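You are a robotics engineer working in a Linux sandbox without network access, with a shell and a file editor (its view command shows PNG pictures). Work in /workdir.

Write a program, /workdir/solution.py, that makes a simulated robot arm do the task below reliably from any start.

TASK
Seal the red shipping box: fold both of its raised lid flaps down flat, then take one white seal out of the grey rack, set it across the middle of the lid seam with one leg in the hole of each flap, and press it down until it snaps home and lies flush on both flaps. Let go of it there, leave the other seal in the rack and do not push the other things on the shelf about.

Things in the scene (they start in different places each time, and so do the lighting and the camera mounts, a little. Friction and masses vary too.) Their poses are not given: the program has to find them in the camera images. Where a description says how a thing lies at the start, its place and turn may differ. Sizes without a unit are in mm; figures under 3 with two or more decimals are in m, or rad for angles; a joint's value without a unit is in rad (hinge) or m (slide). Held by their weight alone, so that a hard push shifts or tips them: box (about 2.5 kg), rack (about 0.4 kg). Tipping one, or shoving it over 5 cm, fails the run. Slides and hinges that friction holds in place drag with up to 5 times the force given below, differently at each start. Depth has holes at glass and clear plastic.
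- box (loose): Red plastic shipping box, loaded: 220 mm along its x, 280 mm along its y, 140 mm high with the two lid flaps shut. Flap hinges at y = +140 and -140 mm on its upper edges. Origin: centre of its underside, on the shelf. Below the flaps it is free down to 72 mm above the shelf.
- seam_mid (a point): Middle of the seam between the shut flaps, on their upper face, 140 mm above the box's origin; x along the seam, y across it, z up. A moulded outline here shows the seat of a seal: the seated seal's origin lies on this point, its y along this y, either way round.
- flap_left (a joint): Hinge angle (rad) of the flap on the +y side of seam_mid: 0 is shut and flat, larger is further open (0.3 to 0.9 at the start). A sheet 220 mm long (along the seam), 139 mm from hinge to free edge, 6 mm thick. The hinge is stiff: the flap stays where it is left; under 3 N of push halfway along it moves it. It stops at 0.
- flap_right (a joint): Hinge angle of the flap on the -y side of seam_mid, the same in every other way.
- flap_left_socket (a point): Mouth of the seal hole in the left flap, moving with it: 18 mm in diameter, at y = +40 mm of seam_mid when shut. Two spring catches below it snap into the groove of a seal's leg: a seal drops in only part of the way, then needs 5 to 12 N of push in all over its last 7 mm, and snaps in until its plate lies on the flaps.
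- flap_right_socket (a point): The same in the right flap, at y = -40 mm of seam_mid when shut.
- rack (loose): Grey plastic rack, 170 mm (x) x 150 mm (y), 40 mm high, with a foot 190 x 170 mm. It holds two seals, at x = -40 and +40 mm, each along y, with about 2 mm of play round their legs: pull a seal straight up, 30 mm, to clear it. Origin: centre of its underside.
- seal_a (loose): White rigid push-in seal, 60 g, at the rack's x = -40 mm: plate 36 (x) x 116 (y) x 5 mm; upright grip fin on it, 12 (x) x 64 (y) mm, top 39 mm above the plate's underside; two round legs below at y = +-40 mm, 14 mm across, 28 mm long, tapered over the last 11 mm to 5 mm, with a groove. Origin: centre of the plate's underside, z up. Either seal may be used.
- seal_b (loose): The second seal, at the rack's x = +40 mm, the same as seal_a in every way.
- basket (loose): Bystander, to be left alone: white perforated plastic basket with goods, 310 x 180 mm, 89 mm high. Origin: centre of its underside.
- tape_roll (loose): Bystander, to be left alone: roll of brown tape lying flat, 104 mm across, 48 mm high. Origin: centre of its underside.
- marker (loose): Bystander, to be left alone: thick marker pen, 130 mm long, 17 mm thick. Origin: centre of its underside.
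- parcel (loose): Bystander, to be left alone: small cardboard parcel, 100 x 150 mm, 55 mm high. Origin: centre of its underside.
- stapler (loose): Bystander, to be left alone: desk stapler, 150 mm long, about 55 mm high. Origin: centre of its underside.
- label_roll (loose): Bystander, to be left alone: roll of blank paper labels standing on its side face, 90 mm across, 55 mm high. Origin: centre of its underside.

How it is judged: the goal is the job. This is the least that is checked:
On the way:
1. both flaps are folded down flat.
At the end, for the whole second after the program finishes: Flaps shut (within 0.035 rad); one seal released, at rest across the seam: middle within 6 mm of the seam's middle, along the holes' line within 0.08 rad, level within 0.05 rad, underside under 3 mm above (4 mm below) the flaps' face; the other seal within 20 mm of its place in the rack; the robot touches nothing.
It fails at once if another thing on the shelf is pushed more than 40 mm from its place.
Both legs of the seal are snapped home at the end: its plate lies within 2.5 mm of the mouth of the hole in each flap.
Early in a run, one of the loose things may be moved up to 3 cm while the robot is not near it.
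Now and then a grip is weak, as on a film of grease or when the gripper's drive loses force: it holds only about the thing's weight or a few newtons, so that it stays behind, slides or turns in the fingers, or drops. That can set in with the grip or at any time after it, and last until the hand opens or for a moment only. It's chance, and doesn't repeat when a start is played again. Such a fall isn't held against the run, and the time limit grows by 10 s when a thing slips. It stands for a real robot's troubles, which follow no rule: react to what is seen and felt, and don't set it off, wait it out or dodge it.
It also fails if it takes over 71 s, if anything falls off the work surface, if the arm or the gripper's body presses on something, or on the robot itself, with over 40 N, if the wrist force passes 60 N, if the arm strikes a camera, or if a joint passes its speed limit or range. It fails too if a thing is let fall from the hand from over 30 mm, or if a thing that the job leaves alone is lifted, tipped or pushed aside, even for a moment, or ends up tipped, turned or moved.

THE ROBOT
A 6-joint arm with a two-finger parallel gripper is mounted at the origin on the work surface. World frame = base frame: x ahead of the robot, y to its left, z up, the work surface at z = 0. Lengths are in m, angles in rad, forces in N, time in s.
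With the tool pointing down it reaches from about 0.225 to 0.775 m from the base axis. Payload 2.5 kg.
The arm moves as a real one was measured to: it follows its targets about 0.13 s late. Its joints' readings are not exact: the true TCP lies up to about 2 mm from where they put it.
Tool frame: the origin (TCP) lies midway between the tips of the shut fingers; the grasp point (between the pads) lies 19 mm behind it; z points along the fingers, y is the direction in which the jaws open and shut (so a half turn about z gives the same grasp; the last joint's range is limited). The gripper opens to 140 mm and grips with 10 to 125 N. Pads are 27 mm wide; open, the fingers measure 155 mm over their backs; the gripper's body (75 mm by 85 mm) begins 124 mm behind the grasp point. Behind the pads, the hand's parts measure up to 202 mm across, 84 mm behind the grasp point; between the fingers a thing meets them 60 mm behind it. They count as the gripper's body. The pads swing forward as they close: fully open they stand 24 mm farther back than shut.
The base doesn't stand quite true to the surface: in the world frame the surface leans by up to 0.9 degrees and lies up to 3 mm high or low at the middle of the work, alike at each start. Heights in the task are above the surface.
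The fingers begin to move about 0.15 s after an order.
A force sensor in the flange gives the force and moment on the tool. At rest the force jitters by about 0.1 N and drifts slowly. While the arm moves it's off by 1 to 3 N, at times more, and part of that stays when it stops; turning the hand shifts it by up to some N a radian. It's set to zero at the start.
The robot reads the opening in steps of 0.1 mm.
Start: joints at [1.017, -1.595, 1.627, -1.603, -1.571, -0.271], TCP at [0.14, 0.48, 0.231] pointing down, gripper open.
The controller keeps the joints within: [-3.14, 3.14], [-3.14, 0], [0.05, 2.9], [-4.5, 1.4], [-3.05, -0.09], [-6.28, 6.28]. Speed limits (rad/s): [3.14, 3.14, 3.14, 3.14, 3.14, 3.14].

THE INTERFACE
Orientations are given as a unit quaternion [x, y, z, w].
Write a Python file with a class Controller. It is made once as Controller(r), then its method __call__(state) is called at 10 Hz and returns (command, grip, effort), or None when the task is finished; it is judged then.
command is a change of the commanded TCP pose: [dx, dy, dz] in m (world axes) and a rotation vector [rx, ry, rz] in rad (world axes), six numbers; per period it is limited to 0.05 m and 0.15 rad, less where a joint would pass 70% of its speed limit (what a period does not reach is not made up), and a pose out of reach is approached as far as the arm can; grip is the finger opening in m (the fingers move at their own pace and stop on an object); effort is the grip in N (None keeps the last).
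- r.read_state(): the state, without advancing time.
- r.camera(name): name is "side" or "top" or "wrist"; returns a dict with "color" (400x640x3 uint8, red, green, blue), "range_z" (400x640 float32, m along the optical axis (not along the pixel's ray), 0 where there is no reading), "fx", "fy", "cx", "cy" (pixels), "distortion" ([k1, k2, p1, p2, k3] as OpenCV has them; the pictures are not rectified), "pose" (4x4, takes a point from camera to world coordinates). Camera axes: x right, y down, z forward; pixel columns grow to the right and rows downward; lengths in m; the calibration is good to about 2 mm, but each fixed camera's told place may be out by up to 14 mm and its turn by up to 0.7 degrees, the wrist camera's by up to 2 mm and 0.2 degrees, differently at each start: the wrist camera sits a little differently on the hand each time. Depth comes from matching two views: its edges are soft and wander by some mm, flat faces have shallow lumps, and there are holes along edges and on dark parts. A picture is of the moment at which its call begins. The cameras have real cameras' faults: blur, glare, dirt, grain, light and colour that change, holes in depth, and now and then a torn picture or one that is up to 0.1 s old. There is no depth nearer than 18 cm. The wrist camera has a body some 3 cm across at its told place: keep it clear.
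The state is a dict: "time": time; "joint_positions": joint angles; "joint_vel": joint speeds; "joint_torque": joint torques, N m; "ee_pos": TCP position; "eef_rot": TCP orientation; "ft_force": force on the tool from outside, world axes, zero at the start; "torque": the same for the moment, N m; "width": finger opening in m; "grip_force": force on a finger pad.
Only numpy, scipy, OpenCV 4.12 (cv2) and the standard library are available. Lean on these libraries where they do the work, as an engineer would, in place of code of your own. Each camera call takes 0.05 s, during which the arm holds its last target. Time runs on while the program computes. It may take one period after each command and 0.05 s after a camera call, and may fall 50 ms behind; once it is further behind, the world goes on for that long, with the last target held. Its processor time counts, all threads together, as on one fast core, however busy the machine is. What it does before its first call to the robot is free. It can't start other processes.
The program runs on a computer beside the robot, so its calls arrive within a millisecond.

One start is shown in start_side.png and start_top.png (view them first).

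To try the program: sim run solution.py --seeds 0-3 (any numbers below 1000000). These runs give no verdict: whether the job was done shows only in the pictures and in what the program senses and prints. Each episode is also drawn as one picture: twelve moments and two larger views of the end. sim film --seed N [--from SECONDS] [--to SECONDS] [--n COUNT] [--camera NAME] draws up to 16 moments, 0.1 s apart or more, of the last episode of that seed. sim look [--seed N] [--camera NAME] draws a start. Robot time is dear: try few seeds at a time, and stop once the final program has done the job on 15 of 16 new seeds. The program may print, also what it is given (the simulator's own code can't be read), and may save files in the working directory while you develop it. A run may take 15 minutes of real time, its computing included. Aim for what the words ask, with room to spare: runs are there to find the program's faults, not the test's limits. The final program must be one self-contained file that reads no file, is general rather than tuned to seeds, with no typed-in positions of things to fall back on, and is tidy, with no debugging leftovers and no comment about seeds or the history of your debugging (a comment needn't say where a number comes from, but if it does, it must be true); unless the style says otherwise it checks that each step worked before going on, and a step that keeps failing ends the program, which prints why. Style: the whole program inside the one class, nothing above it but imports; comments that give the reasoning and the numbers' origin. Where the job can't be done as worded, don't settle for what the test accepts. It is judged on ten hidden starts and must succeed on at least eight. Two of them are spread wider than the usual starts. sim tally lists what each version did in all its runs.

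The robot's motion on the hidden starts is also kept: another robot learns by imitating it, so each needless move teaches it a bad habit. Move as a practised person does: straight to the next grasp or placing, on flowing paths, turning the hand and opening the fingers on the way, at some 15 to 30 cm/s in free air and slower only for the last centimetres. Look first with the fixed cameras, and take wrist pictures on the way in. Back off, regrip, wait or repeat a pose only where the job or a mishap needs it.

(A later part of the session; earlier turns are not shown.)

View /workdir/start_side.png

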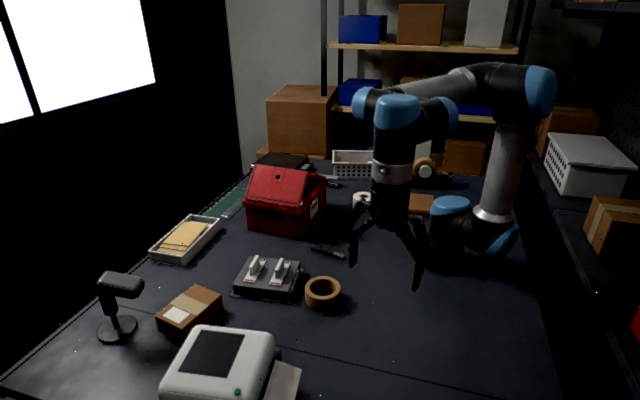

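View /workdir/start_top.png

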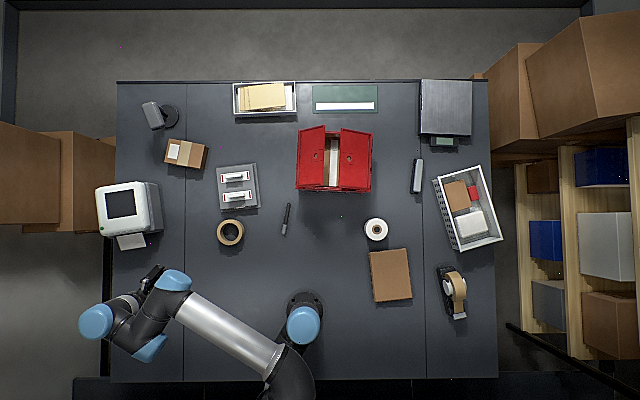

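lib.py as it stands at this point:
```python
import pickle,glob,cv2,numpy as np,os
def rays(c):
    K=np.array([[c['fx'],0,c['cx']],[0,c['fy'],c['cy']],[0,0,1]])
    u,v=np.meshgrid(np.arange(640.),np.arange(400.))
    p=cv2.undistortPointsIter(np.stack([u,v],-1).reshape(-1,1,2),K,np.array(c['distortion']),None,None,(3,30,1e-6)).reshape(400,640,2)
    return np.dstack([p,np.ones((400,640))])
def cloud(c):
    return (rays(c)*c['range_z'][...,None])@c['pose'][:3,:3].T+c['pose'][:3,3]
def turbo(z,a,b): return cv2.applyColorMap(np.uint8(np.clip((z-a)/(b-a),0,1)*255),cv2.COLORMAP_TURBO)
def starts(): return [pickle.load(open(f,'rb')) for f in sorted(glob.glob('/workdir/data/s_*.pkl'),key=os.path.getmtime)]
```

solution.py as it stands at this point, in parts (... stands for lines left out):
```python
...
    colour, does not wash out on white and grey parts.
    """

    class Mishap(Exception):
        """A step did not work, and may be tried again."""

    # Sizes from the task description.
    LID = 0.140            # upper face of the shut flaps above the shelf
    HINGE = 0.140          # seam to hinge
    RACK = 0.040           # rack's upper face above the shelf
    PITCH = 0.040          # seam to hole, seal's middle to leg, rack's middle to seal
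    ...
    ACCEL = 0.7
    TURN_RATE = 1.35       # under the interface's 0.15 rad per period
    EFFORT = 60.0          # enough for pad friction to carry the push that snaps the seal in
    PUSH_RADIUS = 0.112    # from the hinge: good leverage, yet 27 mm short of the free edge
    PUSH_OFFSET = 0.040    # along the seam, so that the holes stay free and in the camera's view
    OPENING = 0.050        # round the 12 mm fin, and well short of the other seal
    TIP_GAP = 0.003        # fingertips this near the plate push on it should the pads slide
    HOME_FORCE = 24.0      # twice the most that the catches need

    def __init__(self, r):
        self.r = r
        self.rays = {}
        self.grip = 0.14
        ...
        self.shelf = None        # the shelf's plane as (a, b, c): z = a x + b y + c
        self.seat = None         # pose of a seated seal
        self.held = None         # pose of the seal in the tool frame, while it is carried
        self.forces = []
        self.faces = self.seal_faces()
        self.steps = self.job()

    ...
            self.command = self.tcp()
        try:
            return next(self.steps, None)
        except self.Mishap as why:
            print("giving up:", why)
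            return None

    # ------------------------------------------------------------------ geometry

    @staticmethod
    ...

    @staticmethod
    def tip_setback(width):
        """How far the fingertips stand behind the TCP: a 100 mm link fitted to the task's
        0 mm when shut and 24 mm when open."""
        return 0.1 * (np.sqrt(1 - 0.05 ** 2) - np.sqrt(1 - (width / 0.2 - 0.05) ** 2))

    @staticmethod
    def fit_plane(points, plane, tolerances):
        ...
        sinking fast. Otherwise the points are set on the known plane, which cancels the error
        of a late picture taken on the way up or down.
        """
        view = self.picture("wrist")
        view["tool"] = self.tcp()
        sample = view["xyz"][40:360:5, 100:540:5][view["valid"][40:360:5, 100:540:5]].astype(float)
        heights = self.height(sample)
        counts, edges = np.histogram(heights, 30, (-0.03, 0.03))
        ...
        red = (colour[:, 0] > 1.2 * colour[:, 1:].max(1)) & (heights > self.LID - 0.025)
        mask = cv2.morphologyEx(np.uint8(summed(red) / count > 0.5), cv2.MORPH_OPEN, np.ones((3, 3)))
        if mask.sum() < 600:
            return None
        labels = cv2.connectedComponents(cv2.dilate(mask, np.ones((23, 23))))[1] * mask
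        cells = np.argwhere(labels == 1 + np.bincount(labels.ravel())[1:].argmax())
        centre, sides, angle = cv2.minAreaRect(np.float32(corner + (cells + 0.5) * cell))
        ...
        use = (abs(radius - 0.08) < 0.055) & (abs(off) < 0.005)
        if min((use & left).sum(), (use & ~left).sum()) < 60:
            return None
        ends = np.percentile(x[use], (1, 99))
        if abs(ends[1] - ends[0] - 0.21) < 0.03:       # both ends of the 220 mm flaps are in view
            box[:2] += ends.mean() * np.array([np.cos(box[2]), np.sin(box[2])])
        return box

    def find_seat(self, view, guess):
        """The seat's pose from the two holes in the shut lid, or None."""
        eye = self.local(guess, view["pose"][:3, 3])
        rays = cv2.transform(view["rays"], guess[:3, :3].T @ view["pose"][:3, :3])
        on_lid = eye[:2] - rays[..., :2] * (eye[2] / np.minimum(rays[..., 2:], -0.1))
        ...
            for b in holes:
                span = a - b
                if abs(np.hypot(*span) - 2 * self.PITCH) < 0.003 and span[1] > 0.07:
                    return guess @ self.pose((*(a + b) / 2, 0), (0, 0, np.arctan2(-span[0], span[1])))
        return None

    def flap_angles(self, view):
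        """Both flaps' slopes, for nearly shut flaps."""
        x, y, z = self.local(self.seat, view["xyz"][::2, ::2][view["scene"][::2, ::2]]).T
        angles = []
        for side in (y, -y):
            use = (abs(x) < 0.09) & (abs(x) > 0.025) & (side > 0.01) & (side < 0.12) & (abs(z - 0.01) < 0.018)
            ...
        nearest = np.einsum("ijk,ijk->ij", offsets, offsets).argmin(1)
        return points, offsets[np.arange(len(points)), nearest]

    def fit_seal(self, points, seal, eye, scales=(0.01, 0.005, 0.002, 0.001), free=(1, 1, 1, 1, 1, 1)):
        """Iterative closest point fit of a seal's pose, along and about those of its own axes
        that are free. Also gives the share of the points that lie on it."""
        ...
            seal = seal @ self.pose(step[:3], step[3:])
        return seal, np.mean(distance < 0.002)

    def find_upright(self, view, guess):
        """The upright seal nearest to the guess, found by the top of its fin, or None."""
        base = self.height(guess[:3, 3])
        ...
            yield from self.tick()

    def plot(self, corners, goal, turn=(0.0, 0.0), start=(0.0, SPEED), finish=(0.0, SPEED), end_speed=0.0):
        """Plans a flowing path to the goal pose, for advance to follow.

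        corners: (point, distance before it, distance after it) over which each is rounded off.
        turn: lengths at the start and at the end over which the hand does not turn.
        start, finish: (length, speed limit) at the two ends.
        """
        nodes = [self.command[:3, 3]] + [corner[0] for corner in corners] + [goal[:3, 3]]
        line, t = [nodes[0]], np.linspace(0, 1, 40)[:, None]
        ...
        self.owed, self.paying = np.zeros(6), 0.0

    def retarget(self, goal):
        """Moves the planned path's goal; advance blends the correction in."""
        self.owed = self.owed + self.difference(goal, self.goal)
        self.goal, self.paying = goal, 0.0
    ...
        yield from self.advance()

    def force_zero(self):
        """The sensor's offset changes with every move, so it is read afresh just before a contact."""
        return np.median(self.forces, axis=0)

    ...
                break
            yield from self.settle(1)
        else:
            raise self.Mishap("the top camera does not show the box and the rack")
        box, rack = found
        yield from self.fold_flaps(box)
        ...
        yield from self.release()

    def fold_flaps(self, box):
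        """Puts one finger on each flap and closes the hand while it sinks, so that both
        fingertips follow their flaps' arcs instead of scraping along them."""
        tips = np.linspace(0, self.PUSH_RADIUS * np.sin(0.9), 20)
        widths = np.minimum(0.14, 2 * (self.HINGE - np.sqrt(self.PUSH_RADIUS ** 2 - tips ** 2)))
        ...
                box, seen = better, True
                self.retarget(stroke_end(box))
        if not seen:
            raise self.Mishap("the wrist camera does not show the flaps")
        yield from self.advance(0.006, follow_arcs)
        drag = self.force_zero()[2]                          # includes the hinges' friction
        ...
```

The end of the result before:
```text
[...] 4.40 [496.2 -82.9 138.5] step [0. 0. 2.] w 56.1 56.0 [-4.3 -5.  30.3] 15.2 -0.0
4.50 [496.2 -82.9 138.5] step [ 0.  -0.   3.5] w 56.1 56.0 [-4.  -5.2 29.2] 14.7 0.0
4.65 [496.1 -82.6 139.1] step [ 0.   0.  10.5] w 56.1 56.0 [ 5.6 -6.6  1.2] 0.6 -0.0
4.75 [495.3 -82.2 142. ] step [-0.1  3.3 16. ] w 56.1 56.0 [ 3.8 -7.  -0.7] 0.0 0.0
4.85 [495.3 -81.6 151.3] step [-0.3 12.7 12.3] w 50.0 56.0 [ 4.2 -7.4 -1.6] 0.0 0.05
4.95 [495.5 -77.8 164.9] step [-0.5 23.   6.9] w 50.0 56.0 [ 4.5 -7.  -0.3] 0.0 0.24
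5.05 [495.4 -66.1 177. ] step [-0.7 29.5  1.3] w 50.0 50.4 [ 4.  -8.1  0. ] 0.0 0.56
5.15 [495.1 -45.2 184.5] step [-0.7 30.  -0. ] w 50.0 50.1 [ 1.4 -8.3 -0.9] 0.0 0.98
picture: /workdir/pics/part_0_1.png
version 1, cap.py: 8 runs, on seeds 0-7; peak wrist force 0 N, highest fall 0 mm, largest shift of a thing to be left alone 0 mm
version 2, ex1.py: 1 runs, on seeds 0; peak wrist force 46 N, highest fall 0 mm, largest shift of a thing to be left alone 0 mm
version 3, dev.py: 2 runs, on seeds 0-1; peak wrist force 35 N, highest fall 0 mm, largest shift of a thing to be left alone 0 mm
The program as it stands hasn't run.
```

View /workdir/pics/part_0_1.png

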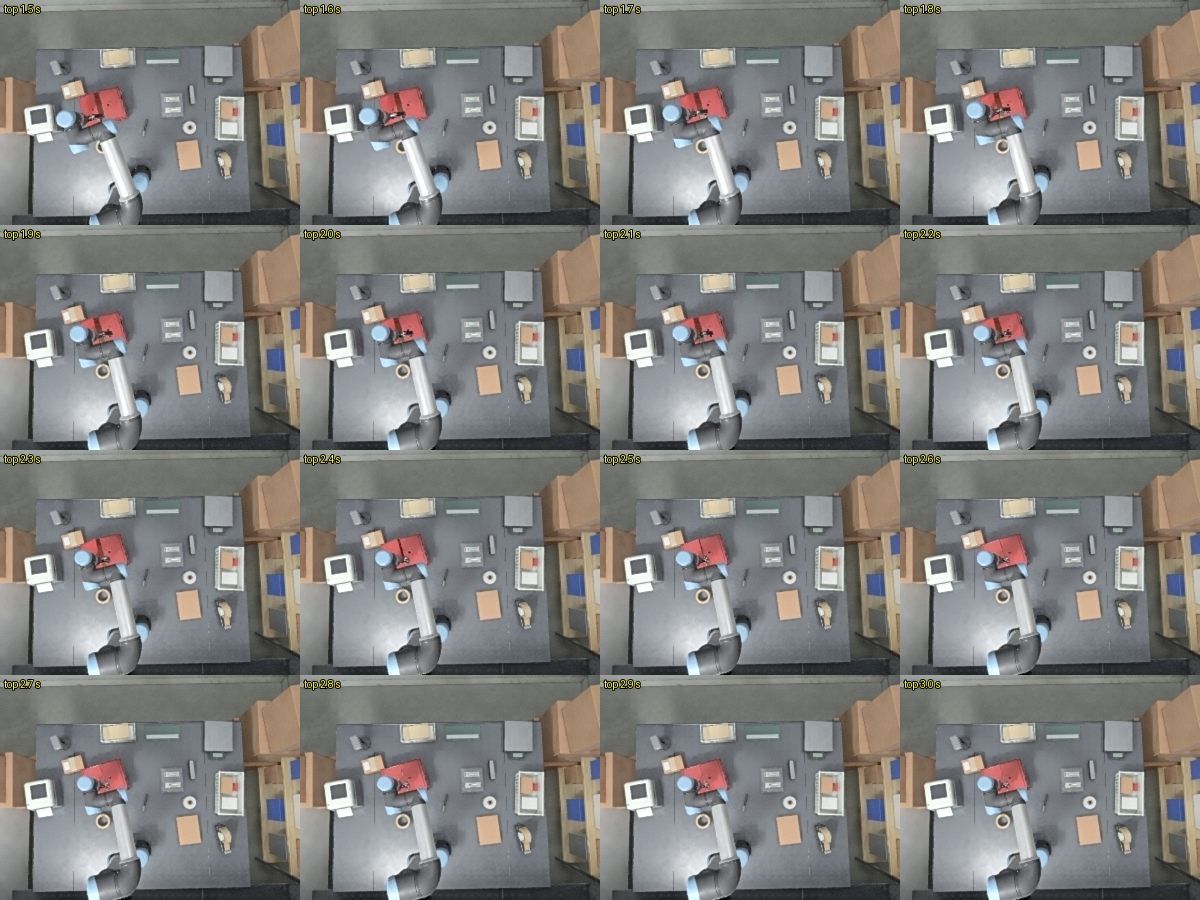

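```bash
cd /workdir; cat > k.py <<'E'
from lib import *
from scipy.spatial.transform import Rotation as Rot
from scipy.optimize import least_squares
np.set_printoptions(precision=4,suppress=True,linewidth=200)
L=[l[0] for t in('3653167','3377926') for l in pickle.load(open('data/r_%s.pkl'%t,'rb'))[0]]
def fk(q,p):
    d=[p[0],0,0,p[3],p[4],p[5]];a=[0,-p[1],-p[2],0,0,0];al=[np.pi/2,0,0,np.pi/2,-np.pi/2,0]
    T=np.diag([-1.,-1,1,1])
    for i in range(6):
        c,s,ca,sa=np.cos(q[i]),np.sin(q[i]),np.cos(al[i]),np.sin(al[i])
        T=T@np.array([[c,-s*ca,s*sa,a[i]*c],[s,c*ca,-c*sa,a[i]*s],[0,sa,ca,d[i]],[0,0,0,1]])
    return T
f=lambda v:np.concatenate([fk(s['joint_positions'],np.r_[.1625,v])[:3,3]-s['ee_pos'] for s in L])
r=least_squares(f,[.425,.392,.133,.1,.35]);print(r.x,abs(r.fun).max())
print(fk(L[0]['joint_positions'],np.r_[.1625,r.x])[:3,:3].T@Rot.from_quat(L[0]['eef_rot']).as_matrix())
log,pics,_,_=pickle.load(open('data/r_3377926.pkl','rb'))
for t in('3653167','3377926'):
  for n,st,c in pickle.load(open('data/r_%s.pkl'%t,'rb'))[1][1:]:
    P=Rot.from_quat(st['eef_rot']).inv().apply(cloud(c)[c['range_z']>0]-st['ee_pos']);w=st['width']
    k=(abs(P[:,0])<.02)&(abs(abs(P[:,1])-w/2)<.012)&(P[:,2]<0.005)&(P[:,2]>-.06)
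    print(round(w,4),np.percentile(P[k,2],[90,97]),round(.1*(.9987-np.sqrt(1-(w/.2-.05)**2)),4))
E
python3 k.py
```

```text
[0.425  0.392  0.134  0.1    0.3434] 4.345243827419409e-06
[[ 0.  1.  0.]
 [-1.  0. -0.]
 [-0. -0.  1.]]
0.1401 [-0.0308 -0.0215] 0.0239
0.1401 [-0.0307 -0.0233] 0.0239
0.056 [-0.004  -0.0034] 0.0026
0.0501 [-0.0148 -0.0067] 0.0019
0.0501 [-0.0133 -0.0054] 0.0019
0.0095 [0.0034 0.0042] -0.0001
0.0095 [0.0034 0.0043] -0.0001
0.0399 [-0.0109 -0.0014] 0.001
0.1401 [-0.0083  0.0008] 0.0239
0.1401 [-0.0298 -0.0193] 0.0239
0.056 [-0.0042 -0.0036] 0.0026
0.0501 [-0.014  -0.0062] 0.0019
0.0501 [-0.0128 -0.0034] 0.0019
0.0095 [0.003 0.004] -0.0001
0.0095 [0.0032 0.0041] -0.0001
0.0399 [-0.0113  0.0004] 0.001
```

```bash
cd /workdir; cp solution.py v1.py; cat > edit.py <<'E'
s=open('v1.py').read()
head=s[:s.index('    def flap_angles')]
def rep(a,b):
    global head
    assert head.count(a)==1,a
    head=head.replace(a,b)
rep('''    class Mishap(Exception):
        """A step did not work, and may be tried again."""
''','''    class Mishap(Exception):
        """A step did not work, and may be tried again."""

    class Failure(Exception):
        """The job cannot go on."""
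''')
rep('''    PUSH_RADIUS = 0.112    # from the hinge: good leverage, yet 27 mm short of the free edge
    PUSH_OFFSET = 0.040    # along the seam, so that the holes stay free and in the camera's view
''','''    PUSH_RADIUS = 0.100    # from the hinge: good leverage, with room for the box being moved 3 cm
    PUSH_OFFSET = 0.055    # along the seam, so that the holes stay free and in the camera's view
''')
rep('''    HOME_FORCE = 24.0      # twice the most that the catches need
''','''    HOME_FORCE = 24.0      # twice the most that the catches need
    LYING = np.arctan2(-0.034, 0.012) + np.pi     # roll of a seal resting on its plate's edge and its fin's
    LEAN = np.radians(65)  # the most that the hand leans over the lid; its camera is then at lid height
''')
rep('''        self.forces = []
''','''        self.slot = None         # pose in the rack from which the seal was taken
        self.forces = []
''')
rep("except self.Mishap as why:","except self.Failure as why:")
rep('''        """How far the fingertips stand behind the TCP: a 100 mm link fitted to the task's
        0 mm when shut and 24 mm when open."""
        return 0.1 * (np.sqrt(1 - 0.05 ** 2) - np.sqrt(1 - (width / 0.2 - 0.05) ** 2))
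''','''        """How far the fingertips stand behind the TCP: a parabola through the task's 0 mm when
        shut and 24 mm when open, and 5 mm at an opening of 56 mm, measured by touching the lid."""
        return 0.0345 * width + 0.978 * width ** 2

    @staticmethod
    def joints(tool):
        """Joint angles (the last but for a constant) for a tool pose, elbow up; NaN if out of
        reach. The link lengths are fitted to the robot's own joint and TCP readings."""
        approach = tool[:3, 2]
        wrist = tool[:3, 3] - 0.344 * approach
        with np.errstate(invalid="ignore"):
            base = np.arctan2(wrist[1], wrist[0]) - np.arcsin(0.134 / np.hypot(*wrist[:2]))
            out, side = np.array([np.cos(base), np.sin(base), 0]), np.array([-np.sin(base), np.cos(base), 0])
            link = np.cross(side, approach)
            link /= -np.linalg.norm(link)
            x, z = (wrist - 0.1 * link) @ out, wrist[2] - 0.1 * link[2] - 0.163
            elbow = np.arccos((x * x + z * z - 0.425 ** 2 - 0.392 ** 2) / (2 * 0.425 * 0.392))
        shoulder = -np.arctan2(z, x) - np.arctan2(0.392 * np.sin(elbow), 0.425 + 0.392 * np.cos(elbow))
        pitch = -np.pi / 2 - np.arctan2(link[2], link @ out) - shoulder - elbow
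        return np.array([base, shoulder, elbow, pitch, -np.arccos(approach @ side),
                         np.arctan2(link @ tool[:3, 1], -link @ tool[:3, 0])])

    def ease(self, tool):
        """How far (rad) the arm is from stretched, folded or singular; negative if too near."""
        _, _, elbow, _, wrist, _ = self.joints(tool)
        return np.nan_to_num(np.min([elbow - 0.3, 2.6 - elbow, 1.25 - abs(wrist + np.pi / 2)]), nan=-1.0)
''')
rep('''        view = self.picture("wrist")
        view["tool"] = self.tcp()
''','''        self.state = self.r.read_state()
        view = self.picture("wrist")
        view["tool"] = self.tcp()
''')
rep('''        ends = np.percentile(x[use], (1, 99))
        if abs(ends[1] - ends[0] - 0.21) < 0.03:       # both ends of the 220 mm flaps are in view
            box[:2] += ends.mean() * np.array([np.cos(box[2]), np.sin(box[2])])
''','''        # Of the two ends of the 220 mm flaps, the near one is in view all along the way in.
        box[:2] += (np.percentile(x[use], 1) + 0.106) * np.array([np.cos(box[2]), np.sin(box[2])])
''')
rep('''    def find_seat(self, view, guess):
        """The seat's pose from the two holes in the shut lid, or None."""
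''','''    def find_seat(self, view, guess, one_will_do=False):
        """The seat's pose from the holes in the shut lid, or None. One hole gives no turn."""
''')
rep('''        return None

''' if False else '''np.arctan2(-span[0], span[1])))
        return None
''','''np.arctan2(-span[0], span[1])))
        for hole in holes if one_will_do else []:
            shift = hole - (0, np.copysign(self.PITCH, hole[1]))
            if np.hypot(*shift) < 0.036:
                return guess @ self.pose((*shift, 0))
        return None
''')
mid=s[s.index('    def flap_angles'):s.index('    def find_upright')]
mid=mid.replace("def flap_angles(self, view):","def flap_angles(self, view, seat):").replace("self.local(self.seat, view","self.local(seat, view").replace("scales=(0.01, 0.005, 0.002, 0.001)","scales=(0.02, 0.008, 0.003, 0.0015)")
open('solution.py','w').write(head+mid+open('tail.txt').read())
E
cat > tail.txt <<'E'
    def find_upright(self, view, guess):
        """The seal nearest to the guess that stands at its height, found by its fin's top, or None."""
        base = self.height(guess[:3, 3])
        near = view["scene"] & (np.hypot(*(view["xyz"][..., :2] - np.float32(guess[:2, 3])).T).T < 0.17)
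        tops = near & (abs(view["height"] - base - self.FIN - 0.002) < 0.008)
        _, labels, stats, _ = cv2.connectedComponentsWithStats(np.uint8(tops))
        points = view["xyz"][near & (view["height"] > base + self.PLATE / 2)]
        fins = [self.local(guess, view["xyz"][labels == k])[:, :2] for k in np.flatnonzero(stats[:, 4] > 200)[1:]]
        for fin in sorted(fins, key=lambda fin: np.hypot(*fin.mean(0))):
            spread, axes = np.linalg.eigh(np.cov(fin.T))
            width, length = np.sqrt(12 * spread)
            if width > 0.018 or abs(length - 0.062) > 0.012 or np.hypot(*fin.mean(0)) > 0.07:
                continue
            seal = guess @ self.pose((*fin.mean(0), 0), (0, 0, -np.arctan(axes[0, 1] / axes[1, 1])))
            own = points[(abs(self.local(seal, points)) < (0.024, 0.064, 0.06)).all(1)]
            seal, share = self.fit_seal(own, seal, view["pose"][:3, 3], (0.003, 0.0015), (1, 1, 1, 1, 0, 1))
            if share > 0.7:
                return seal
        return None

    def find_held(self, view, floor):
        """The carried seal's pose in the tool frame, or None; floor is the height of what lies below."""
        in_tool = view["in_tool"][view["scene"] & (view["height"] > floor + 0.003)]
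        own = in_tool[(abs(self.local(self.held, in_tool) + (0, 0, 0.005)) < (0.026, 0.075, 0.05)).all(1)]
        if len(own) < 300:
            return None
        # Flat pads leave it free only to slide between them and to turn about their normal.
        free = np.r_[1, 1, 1, abs(self.held[1, :3]) > 0.7]
        held, share = self.fit_seal(own, self.held, self.local(view["tool"], view["pose"][:3, 3]), free=free)
        return held if share > 0.6 else None

    def find_loose(self, view, around):
        """Poses of the seals within 0.3 m of a place, however they lie, nearest first."""
        xyz, height, cell = view["xyz"], view["height"], 0.004
        normal = np.cross(cv2.Sobel(xyz, -1, 1, 0, ksize=5), cv2.Sobel(xyz, -1, 0, 1, ksize=5))
        upward = abs(normal[..., 2]) > 0.5 * np.linalg.norm(normal, axis=2)
        cells = np.floor((xyz[..., :2] - around[:2]) / cell).astype(int) + 75
        things = view["scene"] & (cells >= 0).all(2) & (cells < 150).all(2) & (height > 0.008) & (height < 0.2)
        things &= (abs(height - self.RACK) > 0.0028) & (abs(height - self.LID) > 0.0028)
        darkest = view["color"].min(2)
        pale = (darkest > 0.75 * view["color"].max(2)) & (darkest > np.median(darkest[abs(height) < 0.003]))
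        points, seals = xyz[things], []
        # Walls are left out so that things fall apart into islands; colour parts those that touch.
        for tops in (things & upward, things & upward & pale):
            grid = np.zeros((150, 150), np.uint8)
            np.add.at(grid, tuple(cells[tops].T), 1)
            count, labels = cv2.connectedComponents(cv2.dilate(np.uint8(grid > 2), np.ones((3, 3))))
            island = labels[tuple(cells[things].T)]
            for k in range(1, count):
                own = points[island == k]
                if len(own) > 500 and all(np.linalg.norm(seal[:3, 3] - own.mean(0)) > 0.04 for seal in seals):
                    seals += self.match_island(view, own)
        return sorted(seals, key=lambda seal: np.hypot(*(seal[:2, 3] - around[:2])))

    def match_island(self, view, points):
        """[pose] if the points are a seal, else []: tries it at several rolls about its long axis."""
        centre = points.mean(0)
        spread, axes = np.linalg.eigh(np.cov(points.T))
        if not 0.065 < np.sqrt(12 * spread[2]) < 0.14 or np.sqrt(12 * spread[1]) > 0.08:
            return []
        across = np.cross(axes[:, 2], (0, 0, 1))
        across /= np.linalg.norm(across)
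        frame = self.pose(centre)
        frame[:3, :3] = np.c_[across, axes[:, 2], np.cross(across, axes[:, 2])]
        inside = np.array([(x, side * y, z) for side in (-1, 1) for x, y, z in (
            (-0.012, 0.05, 0.003), (0.012, 0.05, 0.003), (0, 0.025, 0.033), (0, self.PITCH, -0.012))])
        matrix = np.array([[view["fx"], 0, view["cx"]], [0, view["fy"], view["cy"]], [0, 0, 1]])
        best, found = 0.65, []
        for roll in (0, 1.0, -1.0, self.LYING, -self.LYING):
            start = frame @ self.pose(turn=(0, roll, 0)) @ self.pose((0, 0, -0.012))
            start[2, 3] -= 0.004                             # only its upper side is seen
            seal, share = self.fit_seal(points, start, view["pose"][:3, 3])
            # The camera cannot have seen through any part of a true seal.
            probes = self.local(view["pose"], inside @ seal[:3, :3].T + seal[:3, 3])
            pixels = cv2.projectPoints(probes, np.zeros(3), np.zeros(3), matrix, np.array(view["distortion"]))[0]
            u, v = np.clip(np.rint(pixels[:, 0]).astype(int), 0, (639, 399)).T
            if share > best and (view["range_z"][v, u] < probes[:, 2] + 0.004).all():
                best, found = share, [seal]
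        return found

    def in_holes(self, seal):
        return (abs(self.local(self.seat, seal[:3, 3]) - (0, 0, 0.005)) < (0.006, 0.006, 0.012)).all() and (
            abs(seal[:3, 1] @ self.seat[:3, 1]) > 0.98 and seal[2, 2] > 0.9)

    def is_home(self, seal):
        """A leg that has not snapped holds its end up to 7 mm high; the fit is good to about 1 mm."""
        legs = seal[:3, 3] + np.outer((-self.PITCH, self.PITCH), seal[:3, 1])
        return self.in_holes(seal) and self.local(self.seat, legs)[:, 2].max() < 0.0018

    def in_rack(self, seal):
        return seal[2, 2] > 0.99 and abs(self.height(seal[:3, 3]) - self.RACK) < 0.003

    # ------------------------------------------------------------------ moving

    def tick(self, target=None):
        """One period's command towards a pose. It keeps inside the robot's limits on a step,
        because a step that the robot cut short would be missing from self.command."""
        change = np.zeros(6) if target is None else self.difference(self.command, target)
        swing = self.joints(self.moved(self.command, change)) - self.joints(self.command)
        if np.isnan(swing).any():
            raise self.Failure("the pose is out of the arm's reach")
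        swing = abs((swing + np.pi) % (2 * np.pi) - np.pi).max()
        change /= max(1, np.linalg.norm(change[:3]) / 0.045, np.linalg.norm(change[3:]) / 0.149, swing / 0.2)
        self.command = self.moved(self.command, change)
        yield change, self.grip, self.EFFORT
        # The pads' give makes a part read some 3 mm thinner than it is.
        if self.held is not None and self.state["width"] < (0.005 if abs(self.held[1, 0]) > 0.7 else 0.1):
            self.held = None
            raise self.Mishap("the seal has slipped out of the fingers")

    def wait(self, periods):
        for _ in range(periods):
            yield from self.tick()

    def shift(self, change):
        yield from self.tick(self.moved(self.command, np.r_[change, 0, 0, 0]))

    def plot(self, corners, goal, turn=(0.0, 0.0), start=(0.0, SPEED), finish=(0.0, SPEED), end_speed=0.0):
        """Plans a flowing path to the goal pose, for advance to follow.

        corners: (point, distance before it, distance after it) over which each is rounded off.
        turn: lengths at the start and at the end over which the hand does not turn.
        start, finish: (length, speed limit) at the two ends.
        """
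        nodes = [self.command[:3, 3]] + [corner[0] for corner in corners] + [goal[:3, 3]]
        line, t = [nodes[0]], np.linspace(0, 1, 40)[:, None]
        for k, (point, before, after) in enumerate(corners, 1):
            legs = []
            for other, cut in ((k - 1, before), (k + 1, after)):
                leg, most = nodes[other] - point, 1.0 if other in (0, len(nodes) - 1) else 0.5
                legs.append(leg * min(most, cut / (np.linalg.norm(leg) + 1e-9)))
            line.extend(point + legs[0] * (1 - t) ** 2 + legs[1] * t ** 2)
        line = np.array(line + [nodes[-1]])
        along = np.r_[0, np.cumsum(np.linalg.norm(np.diff(line, axis=0), axis=1) + 1e-7)]
        s, ds = np.linspace(0, along[-1], 300, retstep=True)
        line = np.column_stack([np.interp(s, along, axis) for axis in line.T])

        # The turn gathers and loses pace over the first and last quarter of its stretch.
        rotation = self.difference(self.command, goal)[3:]
        first, last = min(turn[0], 0.4 * s[-1]), s[-1] - min(turn[1], 0.5 * s[-1])
        pace = np.clip(4 * np.minimum(s - first, last - s) / (last - first), 0, 1)
        pace /= pace.sum()

        bend = np.linalg.norm(np.gradient(np.gradient(line, ds, axis=0), ds, axis=0), axis=1)
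        speed = np.clip(np.sqrt(1.5 * self.ACCEL / (bend + 1e-6)), 0.03, self.SPEED)
        speed = np.minimum(speed, self.TURN_RATE * ds / (pace * np.linalg.norm(rotation) + 1e-9))
        speed = np.minimum(speed, np.where(s < start[0], start[1], np.inf))
        speed = np.minimum(speed, np.where(s[-1] - s < finish[0], finish[1], np.inf))
        speed[0], speed[-1] = 0.0, end_speed
        speed = np.sqrt((speed ** 2 + 2 * self.ACCEL * abs(s[:, None] - s)).min(1))
        times = np.r_[0, np.cumsum(2 * ds / (speed[1:] + speed[:-1]))]
        # Each row: the change from the goal, and the length of path left. A last row runs on
        # at the end speed, so that the step that arrives is a whole one.
        track = np.c_[line - line[-1], np.outer(np.cumsum(pace) - 1, rotation), s[-1] - s]
        self.track = np.r_[track, [(track[-1] - track[-2]) / ds * end_speed * self.DT]]
        self.times = np.r_[times, times[-1] + self.DT]
        self.goal, self.clock, self.left = goal, 0.0, s[-1]
        self.owed, self.paying = np.zeros(6), 0.0

    def retarget(self, goal):
        """Moves the planned path's goal; advance blends the correction in."""
        self.owed = self.owed + self.difference(goal, self.goal)
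        self.goal, self.paying = goal, 0.0

    def advance(self, until=0.0, limit=np.inf, each=None):
        """Follows the planned path until only that length of it is left; backs off from an
        upward force over the limit."""
        behind = 0.0
        while self.left > until or (until == 0 and behind > 0.001):
            # A large correction slows the progress, so that it is made before the hand arrives.
            self.clock += self.DT / (1 + (np.linalg.norm(self.owed[:3]) / 0.025) ** 2)
            self.paying = min(0.7, self.paying + 0.22)
            self.owed = self.owed * (1 - self.paying)
            *change, self.left = [np.interp(self.clock, self.times, column) for column in self.track.T]
            if each:
                each()
            target = self.moved(self.goal, np.array(change))
            yield from self.tick(self.moved(target, self.owed))
            behind = abs(self.difference(self.command, target)).max()
            if self.state["ft_force"][2] > limit:
                yield from self.back_off()
                raise self.Mishap("something is in the hand's way")

    def back_off(self):
        """Takes the load off at once, by dropping the lead that the target has over the arm."""
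        yield from self.shift((0, 0, self.state["ee_pos"][2] + 0.004 - self.command[2, 3]))

    def go(self, goal, **options):
        self.plot([], goal, **options)
        yield from self.advance()

    def rise_to(self, height):
        """Goes up at least to that height, standing the hand upright once it has left the ground."""
        height = max(height, self.height(self.command[:3, 3]))
        tilt = np.cross(self.command[:3, 2], -self.seat[:3, 2] if self.seat is not None else (0, 0, -1))
        turn = tilt * np.arcsin(np.linalg.norm(tilt)) / (np.linalg.norm(tilt) + 1e-9)
        goal = self.moved(self.command, np.r_[0, 0, height - self.height(self.command[:3, 3]), turn])
        yield from self.go(goal, turn=(0.04, 0))

    def force_zero(self):
        """The sensor's offset changes with every move, so it is read afresh just before a contact."""
        return np.median(self.forces, axis=0)

    # ------------------------------------------------------------------ the job

    def job(self):
        for _ in range(3):
            found = self.survey()
            if found:
                break
        else:
            raise self.Failure("the top camera does not show the box and the rack")
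        self.box, rack = found

        for _ in range(3):
            try:
                yield from self.fold_flaps()
                break
            except self.Mishap as why:
                print("trying the flaps again:", why)
                yield from self.rise_to(self.LID + 0.15)
        else:
            raise self.Failure("the flaps do not shut")

        # Of the two seals, the one nearer the base is the easier reach.
        seal = min((self.standing(rack[:2], self.RACK, rack[2]) @ self.pose((x, 0, 0))
                    for x in (-self.PITCH, self.PITCH)), key=lambda seal: np.hypot(*seal[:2, 3]))
        for _ in range(7):
            try:
                expected = yield from (self.install(seal) if seal[2, 2] > 0.75 else self.stand_up(seal))
            except self.Mishap as why:
                print("looking for the seal:", why)
                expected = yield from self.break_off(seal)
            seal = yield from self.search(expected)
            if self.is_home(seal):
                print("done: the flaps are shut and the seal lies flush")
                return
        raise self.Failure("the seal does not go home")

    def fold_flaps(self):
        """Puts one finger on each flap and closes the hand while it sinks, so that both
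        fingertips follow their flaps' arcs instead of scraping along them."""
        tips = np.linspace(0, 0.9 * self.PUSH_RADIUS, 20)
        widths = np.minimum(0.14, 2 * (self.HINGE - np.sqrt(self.PUSH_RADIUS ** 2 - tips ** 2)))
        levels = self.LID + tips - self.tip_setback(widths)

        def stroke_end():
            # 3 mm short of the lid, which is about how well its height is known.
            middle = self.standing(self.box[:2], levels[0] + 0.003, self.box[2])
            return middle @ self.pose((-self.PUSH_OFFSET, 0, 0), (np.pi, 0, 0))

        def follow_arcs():
            # The fingers lag more than the arm, so they are ordered for where it goes next.
            self.grip = float(np.interp(levels[0] + self.left, levels, widths))

        self.grip = 0.14
        edge = self.HINGE * np.sin(max(*self.box[3:], 0.3))      # the higher free edge above the lid
        stroke = edge + 0.05
        self.plot([(self.raised(stroke_end()[:3, 3], self.LID + stroke), 0.10, 0.05)], stroke_end(),
                  turn=(0, stroke), finish=(0.8 * edge, 0.11), end_speed=0.01)
        # The second look comes as late as it can, since the box may be moved until the hand is there.
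        seen = False
        for left in (stroke + 0.04, edge):
            yield from self.advance(left)
            view = self.look(level=not seen)
            box = self.fit_flaps(view["xyz"][::3, ::3][view["scene"][::3, ::3]], self.box)
            if box is not None:
                self.box, seen = box, True
                self.retarget(stroke_end())
        if not seen:
            raise self.Mishap("the wrist camera does not show the flaps")
        # The stiffest hinges, 15 N halfway along each, take 21 N together at the fingers.
        yield from self.advance(0, 35.0, follow_arcs)
        drag = max(force[2] for force in self.forces)
        while self.state["ft_force"][2] < drag + 6 and self.height(self.command[:3, 3]) > levels[0] - 0.007:
            yield from self.shift((0, 0, -0.001))
        yield from self.shift((0, 0, 0.002))

        for again in (False, True):
            if again:
                yield from self.rise_to(self.LID + 0.05)
                yield from self.wait(2)
            view = self.look(level=True)
            seat = self.find_seat(view, self.standing(self.box[:2], self.LID, self.box[2]))
            if seat is not None and self.flap_angles(view, seat).max() < 0.02:
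                self.seat = seat
                return
        raise self.Mishap("they do not lie flat")

    def install(self, seal):
        """Takes an upright seal by its fin and presses it home. Gives the pose it should then have."""
        seal = yield from self.pick_by_fin(seal)
        if self.in_holes(seal):
            self.face_seat(seal)
            yield from self.insert()
        else:
            yield from self.carry_and_insert(seal)
        yield from self.release(0.04)
        yield from self.rise_to(self.LID + 0.07)
        return self.seat

    def face_seat(self, seal):
        """Of the two ways round, takes the seat that needs the smaller turn."""
        if self.seat[:3, 1] @ seal[:3, 1] < 0:
            self.seat = self.seat @ self.pose(turn=(0, 0, np.pi))

    def pick_by_fin(self, seal):
        # The camera, on the seal's +y side, is to lead on the way to the box, to see the holes.
        heading = self.seat[:3, 3] - seal[:3, 3]
        if seal[:3, 1] @ (heading if np.hypot(*heading[:2]) > 0.15 else self.command[:3, 0]) < 0:
            seal = seal @ self.pose(turn=(0, 0, np.pi))
        grasp = self.pose((0, 0, self.PLATE + self.TIP_GAP), (0, 0, np.pi / 2)) @ self.pose(turn=(np.pi, 0, 0))
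        here, goal = self.command[:3, 3], (seal @ grasp)[:3, 3]
        far = np.hypot(*(goal - here)[:2]) > 0.06
        over = max(self.height(here), self.height(goal) + 0.06, self.LID + 0.045 if far else 0)
        drop = over - self.height(goal)
        self.plot([(self.raised(here, over), 0.035, 0.06), (self.raised(goal, over), 0.08, min(0.06, drop - 0.045))],
                  seal @ grasp, turn=(0.015, max(drop - 0.02, 0.045)), finish=(0.03, 0.10))
        if self.slot is None:
            yield from self.advance(self.left - 0.015)
            self.grip, seen = self.OPENING, False
            for left in (drop - 0.02, 0.075):
                yield from self.advance(left)
                better = self.find_upright(self.look(), seal)
                if better is not None:
                    seal, seen = better, True
                    self.retarget(seal @ grasp)
            if not seen:
                raise self.Mishap("it is not where the top camera saw it")
            self.slot = seal
        self.grip = self.OPENING
        yield from self.advance(0.008, 15.0)
        self.grip = 0.0                                      # the fingers arrive just after the arm
        yield from self.advance()
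        yield from self.close_on(seal, 0.012)
        return seal

    def close_on(self, seal, thickness):
        """Waits for a firm grip of the right width; a weak one is taken afresh."""
        for _ in range(3):
            self.grip = 0.0
            for _ in range(7):
                yield from self.tick()
                if self.state["grip_force"] > 0.5 * self.EFFORT and abs(self.state["width"] - thickness) < 0.005:
                    self.held = np.linalg.inv(self.command) @ seal
                    return
            if abs(self.state["width"] - thickness) > 0.005:
                break
            self.grip = thickness + 0.015
            yield from self.wait(3)
        raise self.Mishap("the fingers do not hold it")

    def release(self, opening):
        self.held, self.grip = None, opening
        yield from self.shift((0, 0, 0.001))
        yield from self.wait(1)

    def carry_and_insert(self, seal):
        """Lifts the seal along its legs and takes it over the box's edge into the holes."""
        self.face_seat(seal)
        over = self.height(self.entry()[:3, 3]) + 0.03
        climb = max(over - self.height(self.command[:3, 3]), 0.03)
        corners = [(self.command[:3, 3] + seal[:3, 2] * 0.03, 0.005, 0.005)] if seal[2, 2] < 0.99 else []
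        top = (corners[0][0] if corners else self.command[:3, 3]).copy()
        top[2] = self.command[2, 3] + climb
        corners += [(top, min(0.08, climb - 0.025), 0.06), (self.raised(self.entry()[:3, 3], over), 0.06, 0.022)]
        self.plot(corners, self.entry(), turn=(0.06, 0.03), start=(0.025, 0.12), end_speed=0.02)
        if self.in_rack(seal):
            # A weak grip shows as the legs come out, while the seal can still be put back.
            yield from self.advance(self.left - 0.035)
            held = self.find_held(self.look(), self.RACK)
            if held is not None and np.linalg.norm(held[:3, 3] - self.held[:3, 3]) > 0.004:
                yield from self.go(seal @ self.pose((0, 0, 0.003)) @ np.linalg.inv(held), finish=(0.02, 0.06))
                yield from self.wait(1)
                self.held = None
                raise self.Mishap("it slides in the fingers")
        yield from self.approach_and_insert()

    def entry(self):
        """The tool's pose that has the legs' tips just above the holes."""
        return self.seat @ self.pose((0, 0, self.LEG + 0.003)) @ np.linalg.inv(self.held)

    def aim(self, view, believed):
        """Corrects the path for the seal's pose in the hand and, if this picture agrees with one of
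        the believed seats, for the seat's. A lone differing picture may be late or torn."""
        held, seat = self.find_held(view, self.LID), self.find_seat(view, self.seat, one_will_do=True)
        agreed = seat is not None and any(np.linalg.norm(seat[:3, 3] - old[:3, 3]) < 0.005 for old in believed)
        if seat is not None:
            believed.append(seat)
        if agreed:
            self.seat = seat
        if held is not None:
            self.held = held
        self.retarget(self.entry())
        return agreed

    def approach_and_insert(self, stop_gap=None):
        """Follows the plotted path to the entry and inserts the seal; looks again after a miss."""
        believed = [self.seat]
        for left in (0.11, 0.085, 0.06):
            yield from self.advance(left)
            if self.aim(self.look(), believed):
                break
        for _ in range(3):
            # A last look at the seal alone, which may have slid since.
            yield from self.advance(0.015)
            held = self.find_held(self.look(), self.LID)
            if held is not None and (abs(self.difference(self.held, held)) > [0.002] * 3 + [0.04] * 3).any():
                self.held = held
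                self.retarget(self.entry())
            yield from self.advance(0, 15.0)
            if (yield from self.insert(stop_gap)):
                return
            print("the legs have missed the holes: looking again")
            yield from self.go(self.moved(self.command, np.r_[self.seat[:3, 2] * 0.025, 0, 0, 0]))
            behind = self.command[:3, 0] * (1, 1, 0)
            yield from self.go(self.moved(self.entry(), np.r_[-0.06 * behind / np.linalg.norm(behind) + (0, 0, 0.025), 0, 0, 0]))
            yield from self.wait(2)
            self.plot([(self.entry()[:3, 3] + (0, 0, 0.025), 0.03, 0.018)], self.entry(), end_speed=0.02)
            believed = []
            for _ in range(3):
                if self.aim(self.look(), believed):
                    break
        raise self.Failure("the seal's legs do not go into the holes")

    def insert(self, stop_gap=None):
        """Lowers the legs into the holes, giving way sideways, until the plate is pressed on the
        lid or is down to stop_gap above it. False if the legs meet something early."""
        zero, up = self.force_zero(), self.seat[:3, 2]
        for _ in range(50):
            force = self.state["ft_force"] - zero
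            push = force @ up
            gap = self.local(self.seat, (self.tcp() @ self.held)[:3, 3])[2]
            if push > np.interp(gap, (0.018, 0.024), (20.0, 9.0)) and gap > 0.012:
                yield from self.back_off()
                return False
            if stop_gap is not None and gap < stop_gap + 0.003:      # the arm's lag makes up the 3 mm
                return True
            # A seal that slides up in the fingers is pressed by their tips, unless it has gone.
            if push > self.HOME_FORCE - 2 or self.local(self.seat, self.command[:3, 3])[2] < -0.002:
                return True
            # Slow where the tips may meet the lid and where the plate does: the arm yields only
            # about 1 mm per 13 N, as measured on the lid.
            step = np.interp(gap, (0.004, 0.012, 0.022, 0.026), (0.0012, 0.0035 if stop_gap is None else 0.002, 0.004, 0.002))
            side = force - push * up
            side *= max(0, 1 - 3 / (np.linalg.norm(side) + 1e-9))    # under 3 N may be the sensor's error
            yield from self.shift(side * 4e-5 - up * step * np.clip(1.2 - push / self.HOME_FORCE, 0.2, 1))
        return True

    # ------------------------------------------------------------------ after a mishap

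    def break_off(self, seal):
        """Stops and frees the hand. Gives the pose near which the seal is to be sought."""
        if self.held is not None:
            raise self.Failure("the carried seal has run into something")
        self.grip = max(self.OPENING, self.state["width"])
        yield from self.wait(2)
        here = self.command[:3, 3]
        if np.hypot(*(here - seal[:3, 3])[:2]) > 0.05:
            seal = self.pose(self.raised(here, self.LID if self.on_lid(here) else 0.0))
        yield from self.rise_to(self.height(seal[:3, 3]) + 0.09)
        yield from self.wait(2)
        return seal

    def on_lid(self, point):
        return (abs(self.local(self.seat, point) - (0, 0, 0.1)) < (0.11, self.HINGE, 0.1)).all()

    def search(self, expected):
        """The pose of the seal in use: sought from where the hand is, then from higher up all round.
        The seal left in the rack is not taken instead of a lost one."""
        def ours(seal):
            return self.slot is None or not self.in_rack(seal) or np.linalg.norm((seal - self.slot)[:3, 3]) < 0.04

        for offset in (None, (0, 0), (0, 0.17), (-0.14, 0), (0, -0.17), (0.12, 0)):
            if offset is not None:
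                station = self.command.copy()
                station[:3, 3] = self.raised(expected[:3, 3] + (*offset, 0) - 0.04 * self.command[:3, 0], 0.26)
                if self.ease(station) < 0:
                    continue
                self.grip = 0.14                             # out of the camera's view
                self.plot([(self.raised(self.command[:3, 3], 0.26), 0.05, 0.05)], station)
                yield from self.advance()
                yield from self.wait(2)
            self.view = self.look()
            seal = self.find_upright(self.view, expected) if expected[2, 2] > 0.99 else None
            if seal is None or not ours(seal):
                seal = next(filter(ours, self.find_loose(self.view, expected[:3, 3])), None)
            if seal is not None:
                if self.slot is None:
                    self.slot = seal
                return seal
        raise self.Failure("the seal is nowhere to be seen")

    def end_grasp(self, slant, reach):
        """The tool's pose in the seal's frame, gripping the ends of the plate. It is turned by slant
        about the long axis from straight above the fin, with the camera on the fin's side, and its
        fingertips reach that far past the plate's middle."""
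        return (self.pose((0, 0, self.PLATE - 0.001), (0, np.pi - slant, 0)) @
                self.pose((0, 0, reach + self.tip_setback(0.116)), (0, 0, np.pi)))

    def stand_up(self, seal):
        """One move towards standing up a seal that lies on its side. Gives the pose it should then have.

        It has to be rolled by some 110 degrees. The hand leans one way to take it by the plate's
        ends and the other way to stand it in the holes. Only the lid leaves room to lean so far,
        so a seal that lies elsewhere is first laid on the lid.
        """
        if seal[2, 0] > 0:                                   # so that its -x side is the upper one
            seal = seal @ self.pose(turn=(0, 0, np.pi))
        roll = np.arctan2(-seal[2, 0], seal[2, 2])
        grasp = self.end_grasp(max(roll - self.LEAN, 0), 0.004)
        if roll < self.LEAN:
            grasp, direct = self.end_grasp(roll, 0.004), True
        else:
            direct = self.on_lid(seal[:3, 3]) and roll < 2 * self.LEAN and self.ease(seal @ grasp) > 0
        if not direct:
            grasp = self.end_grasp(roll, 0.010)
            if (seal @ grasp)[:3, 0] @ self.command[:3, 0] < 0:
                grasp = grasp @ self.pose(turn=(0, 0, np.pi))
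        yield from self.pick_by_ends(seal, grasp)
        yield from self.rise_to(self.LID + 0.09)

        if direct:
            self.seat = max((self.seat, self.seat @ self.pose(turn=(0, 0, np.pi))),
                            key=lambda seat: self.ease(seat @ grasp))
            expected = self.seat
            self.plot([(self.entry()[:3, 3] + (0, 0, 0.04), 0.04, 0.025)], self.entry(), turn=(0, 0.04), end_speed=0.02)
            # The pads stand out up to 10 mm below the plate, so it is let go short of the catches.
            yield from self.approach_and_insert(stop_gap=0.013)
        else:
            # Beside the holes, 2 mm above resting, and headed so that the arm can lean to it.
            leaning = self.end_grasp(self.LYING - self.LEAN, 0.004)
            expected = max((self.seat @ self.pose((-0.03, 0, 0.021), (0, 0, yaw)) @ self.pose(turn=(0, self.LYING, 0))
                            for yaw in np.arange(12) * np.pi / 6), key=lambda lying: self.ease(lying @ leaning))
            goal = expected @ grasp
            self.plot([(self.raised(goal[:3, 3], self.LID + 0.09), 0.05, 0.04)], goal, turn=(0, 0.05), finish=(0.015, 0.04))
            yield from self.advance()
            yield from self.wait(1)
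        yield from self.release(0.14)
        yield from self.wait(1)
        yield from self.rise_to(self.LID + 0.09)
        yield from self.wait(1)
        return expected

    def pick_by_ends(self, seal, grasp):
        goal = seal @ grasp
        # The open fingers, and the knuckles behind them, must come down on nothing.
        smooth = cv2.morphologyEx(self.view["range_z"], cv2.MORPH_GRADIENT, np.ones((3, 3))) < 0.006
        x, y, z = self.local(goal, self.view["xyz"][self.view["scene"] & smooth & (self.view["height"] > 0.004)]).T
        fingers = (abs(x) < 0.016) & (abs(abs(y) - 0.072) < 0.008) & (z < -0.021)
        knuckles = (abs(x) < 0.025) & (abs(y) < 0.105) & (z < -0.075)
        if (fingers | knuckles).sum() > 30:
            raise self.Failure("the seal has fallen where the fingers cannot get round it")
        self.grip = 0.14
        above = goal.copy()
        above[:3, 3] = self.raised(goal[:3, 3], self.LID + 0.08)
        self.plot([(self.raised(self.command[:3, 3], self.LID + 0.09), 0.04, 0.04)], above, turn=(0.06, 0))
        yield from self.advance()
        self.plot([], goal, finish=(0.035, 0.05))
        yield from self.advance(0, self.force_zero()[2] + 12.0)
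        yield from self.close_on(seal, 0.116)
E
python3 edit.py; cat > t2.py <<'E'
from lib import *
import solution,time
np.set_printoptions(precision=4,suppress=True,linewidth=200)
class R:
    def camera(s,n): return dict(s.c)
    def read_state(s): return s.st
r=R()
for tag in ('3653167','3377926'):
    log,pics,seat,shelf=pickle.load(open('data/r_%s.pkl'%tag,'rb'))
    c=solution.Controller(r);c.shelf=shelf;c.seat=seat
    e=[]
    for st,_,_ in log: c.state=st;e.append(c.joints(c.tcp())-st['joint_positions'])
    e=(np.array(e)+np.pi)%(2*np.pi)-np.pi;print(e.min(0),e.max(0))
    for i,(n,st,p) in enumerate(pics[1:],1):
        r.c=p;r.st=st;v=c.look();t=time.process_time()
        L=c.find_loose(v,st['ee_pos']);print(i,st['time'],[(s[:3,3],round(s[2,2],3)) for s in L],round(time.process_time()-t,2))
        if i in(6,7):
            print('  seat',(lambda s:None if s is None else c.difference(seat,s))(c.find_seat(v,seat,True)))
            g=c.pose((0,0,.008),(0,0,np.pi/2))@c.pose(turn=(np.pi,0,0));h0=np.linalg.inv(g)
            for d in ((0,0,0,0),(0,.015,0,0),(0,.025,0,0),(.008,.01,.3,0),(-.008,.02,-.4,0)):
                c.held=h0@c.pose((0,d[0],d[1]),(d[2],0,0));h=c.find_held(v,.14);print('  ',d,None if h is None else c.difference(h0,h))
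    print(c.is_home(c.find_upright(v,seat)),c.difference(seat,c.find_upright(v,seat)))
g=c.end_grasp(.7,.004);print(g)
E
OMP_NUM_THREADS=1 python3 t2.py
```

```text
[-0.     -0.0002 -0.0004  0.0003 -0.     -3.1416] [ 0.      0.     -0.0002  0.0004  0.      3.1416]
1 2.4 [(array([0.4742, 0.2623, 0.0427]), np.float64(1.0))] 0.59
2 2.75 [] 0.25
3 4.5 [] 0.26
4 6.15 [(array([0.4753, 0.2652, 0.0427]), np.float64(1.0)), (array([0.5421, 0.3081, 0.0438]), np.float64(1.0))] 0.43
5 6.4 [(array([0.4742, 0.2652, 0.0428]), np.float64(1.0)), (array([0.5424, 0.3078, 0.0437]), np.float64(1.0))] 0.29
6 8.85 [] 0.17
  seat [ 0.0001  0.003  -0.      0.      0.      0.    ]
   (0, 0, 0, 0) [ 0.0001  0.0011  0.0008 -0.     -0.0011 -0.    ]
   (0, 0.015, 0, 0) [ 0.      0.0016  0.0007 -0.     -0.0007 -0.    ]
   (0, 0.025, 0, 0) [0.0001 0.0019 0.0008 0.     0.001  0.    ]
   (0.008, 0.01, 0.3, 0) [0.0001 0.001  0.0011 0.     0.0066 0.    ]
   (-0.008, 0.02, -0.4, 0) [0.     0.0011 0.0008 0.     0.0004 0.    ]
7 9.4 [] 0.33
  seat [0.0006 0.0011 0.     0.     0.     0.    ]
   (0, 0, 0, 0) [-0.      0.0014  0.0009  0.      0.0052  0.    ]
   (0, 0.015, 0, 0) [-0.0004  0.0013  0.0009  0.      0.0038  0.    ]
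   (0, 0.025, 0, 0) [-0.0002  0.0011  0.0009  0.      0.0059  0.    ]
   (0.008, 0.01, 0.3, 0) [-0.0003  0.0014  0.0009  0.      0.0046  0.    ]
   (-0.008, 0.02, -0.4, 0) [-0.0002  0.0015  0.0008  0.      0.0011  0.    ]
8 11.95 [(array([ 0.5377, -0.1106,  0.1435]), np.float64(1.0))] 0.13
True [ 0.0001  0.0003 -0.0003 -0.0053  0.0016 -0.0048]
[-0.     -0.0002 -0.0003  0.0003 -0.     -3.1416] [ 0.      0.     -0.0002  0.0004  0.      3.1416]
1 1.4 [] 0.1
2 1.85 [] 0.24
3 3.4 [] 0.24
4 5.45 [(array([ 0.4765, -0.2464,  0.0441]), np.float64(1.0)), (array([ 0.5564, -0.2375,  0.0449]), np.float64(1.0))] 0.4
5 5.7 [(array([ 0.4767, -0.2464,  0.044 ]), np.float64(1.0)), (array([ 0.5566, -0.2442,  0.0449]), np.float64(1.0))] 0.36
6 8.65 [] 0.27
  seat [-0.0004 -0.0036 -0.      0.      0.      0.    ]
   (0, 0, 0, 0) [ 0.0005 -0.0001  0.0007  0.      0.0011  0.    ]
   (0, 0.015, 0, 0) [ 0.0002 -0.0001  0.0005 -0.     -0.0043 -0.    ]
   (0, 0.025, 0, 0) [ 0.0003 -0.0003  0.0006 -0.     -0.002  -0.    ]
   (0.008, 0.01, 0.3, 0) [ 0.0003 -0.0004  0.0006 -0.     -0.0014 -0.    ]
   (-0.008, 0.02, -0.4, 0) [ 0.0002 -0.0005  0.0006 -0.     -0.0025 -0.    ]
7 9.2 [] 0.4
  seat [ 0.0001 -0.0009  0.      0.      0.      0.    ]
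   (0, 0, 0, 0) [ 0.0003 -0.0006  0.0009  0.      0.0045  0.    ]
   (0, 0.015, 0, 0) [ 0.0002 -0.0004  0.0007 -0.     -0.0001 -0.    ]
   (0, 0.025, 0, 0) [ 0.0001 -0.0003  0.0006 -0.     -0.0034 -0.    ]
   (0.008, 0.01, 0.3, 0) [ 0.0003 -0.0003  0.0008  0.      0.003   0.    ]
   (-0.008, 0.02, -0.4, 0) [ 0.0002 -0.001   0.0007 -0.     -0.0007 -0.    ]
8 11.85 [(array([0.5157, 0.2435, 0.1437]), np.float64(1.0))] 0.28
True [-0.0003 -0.0007 -0.0005  0.0028  0.0006 -0.0321]
[[ 0.7648  0.      0.6442  0.0136]
 [ 0.     -1.      0.      0.    ]
 [ 0.6442  0.     -0.7648 -0.0122]
 [ 0.      0.      0.      1.    ]]
```

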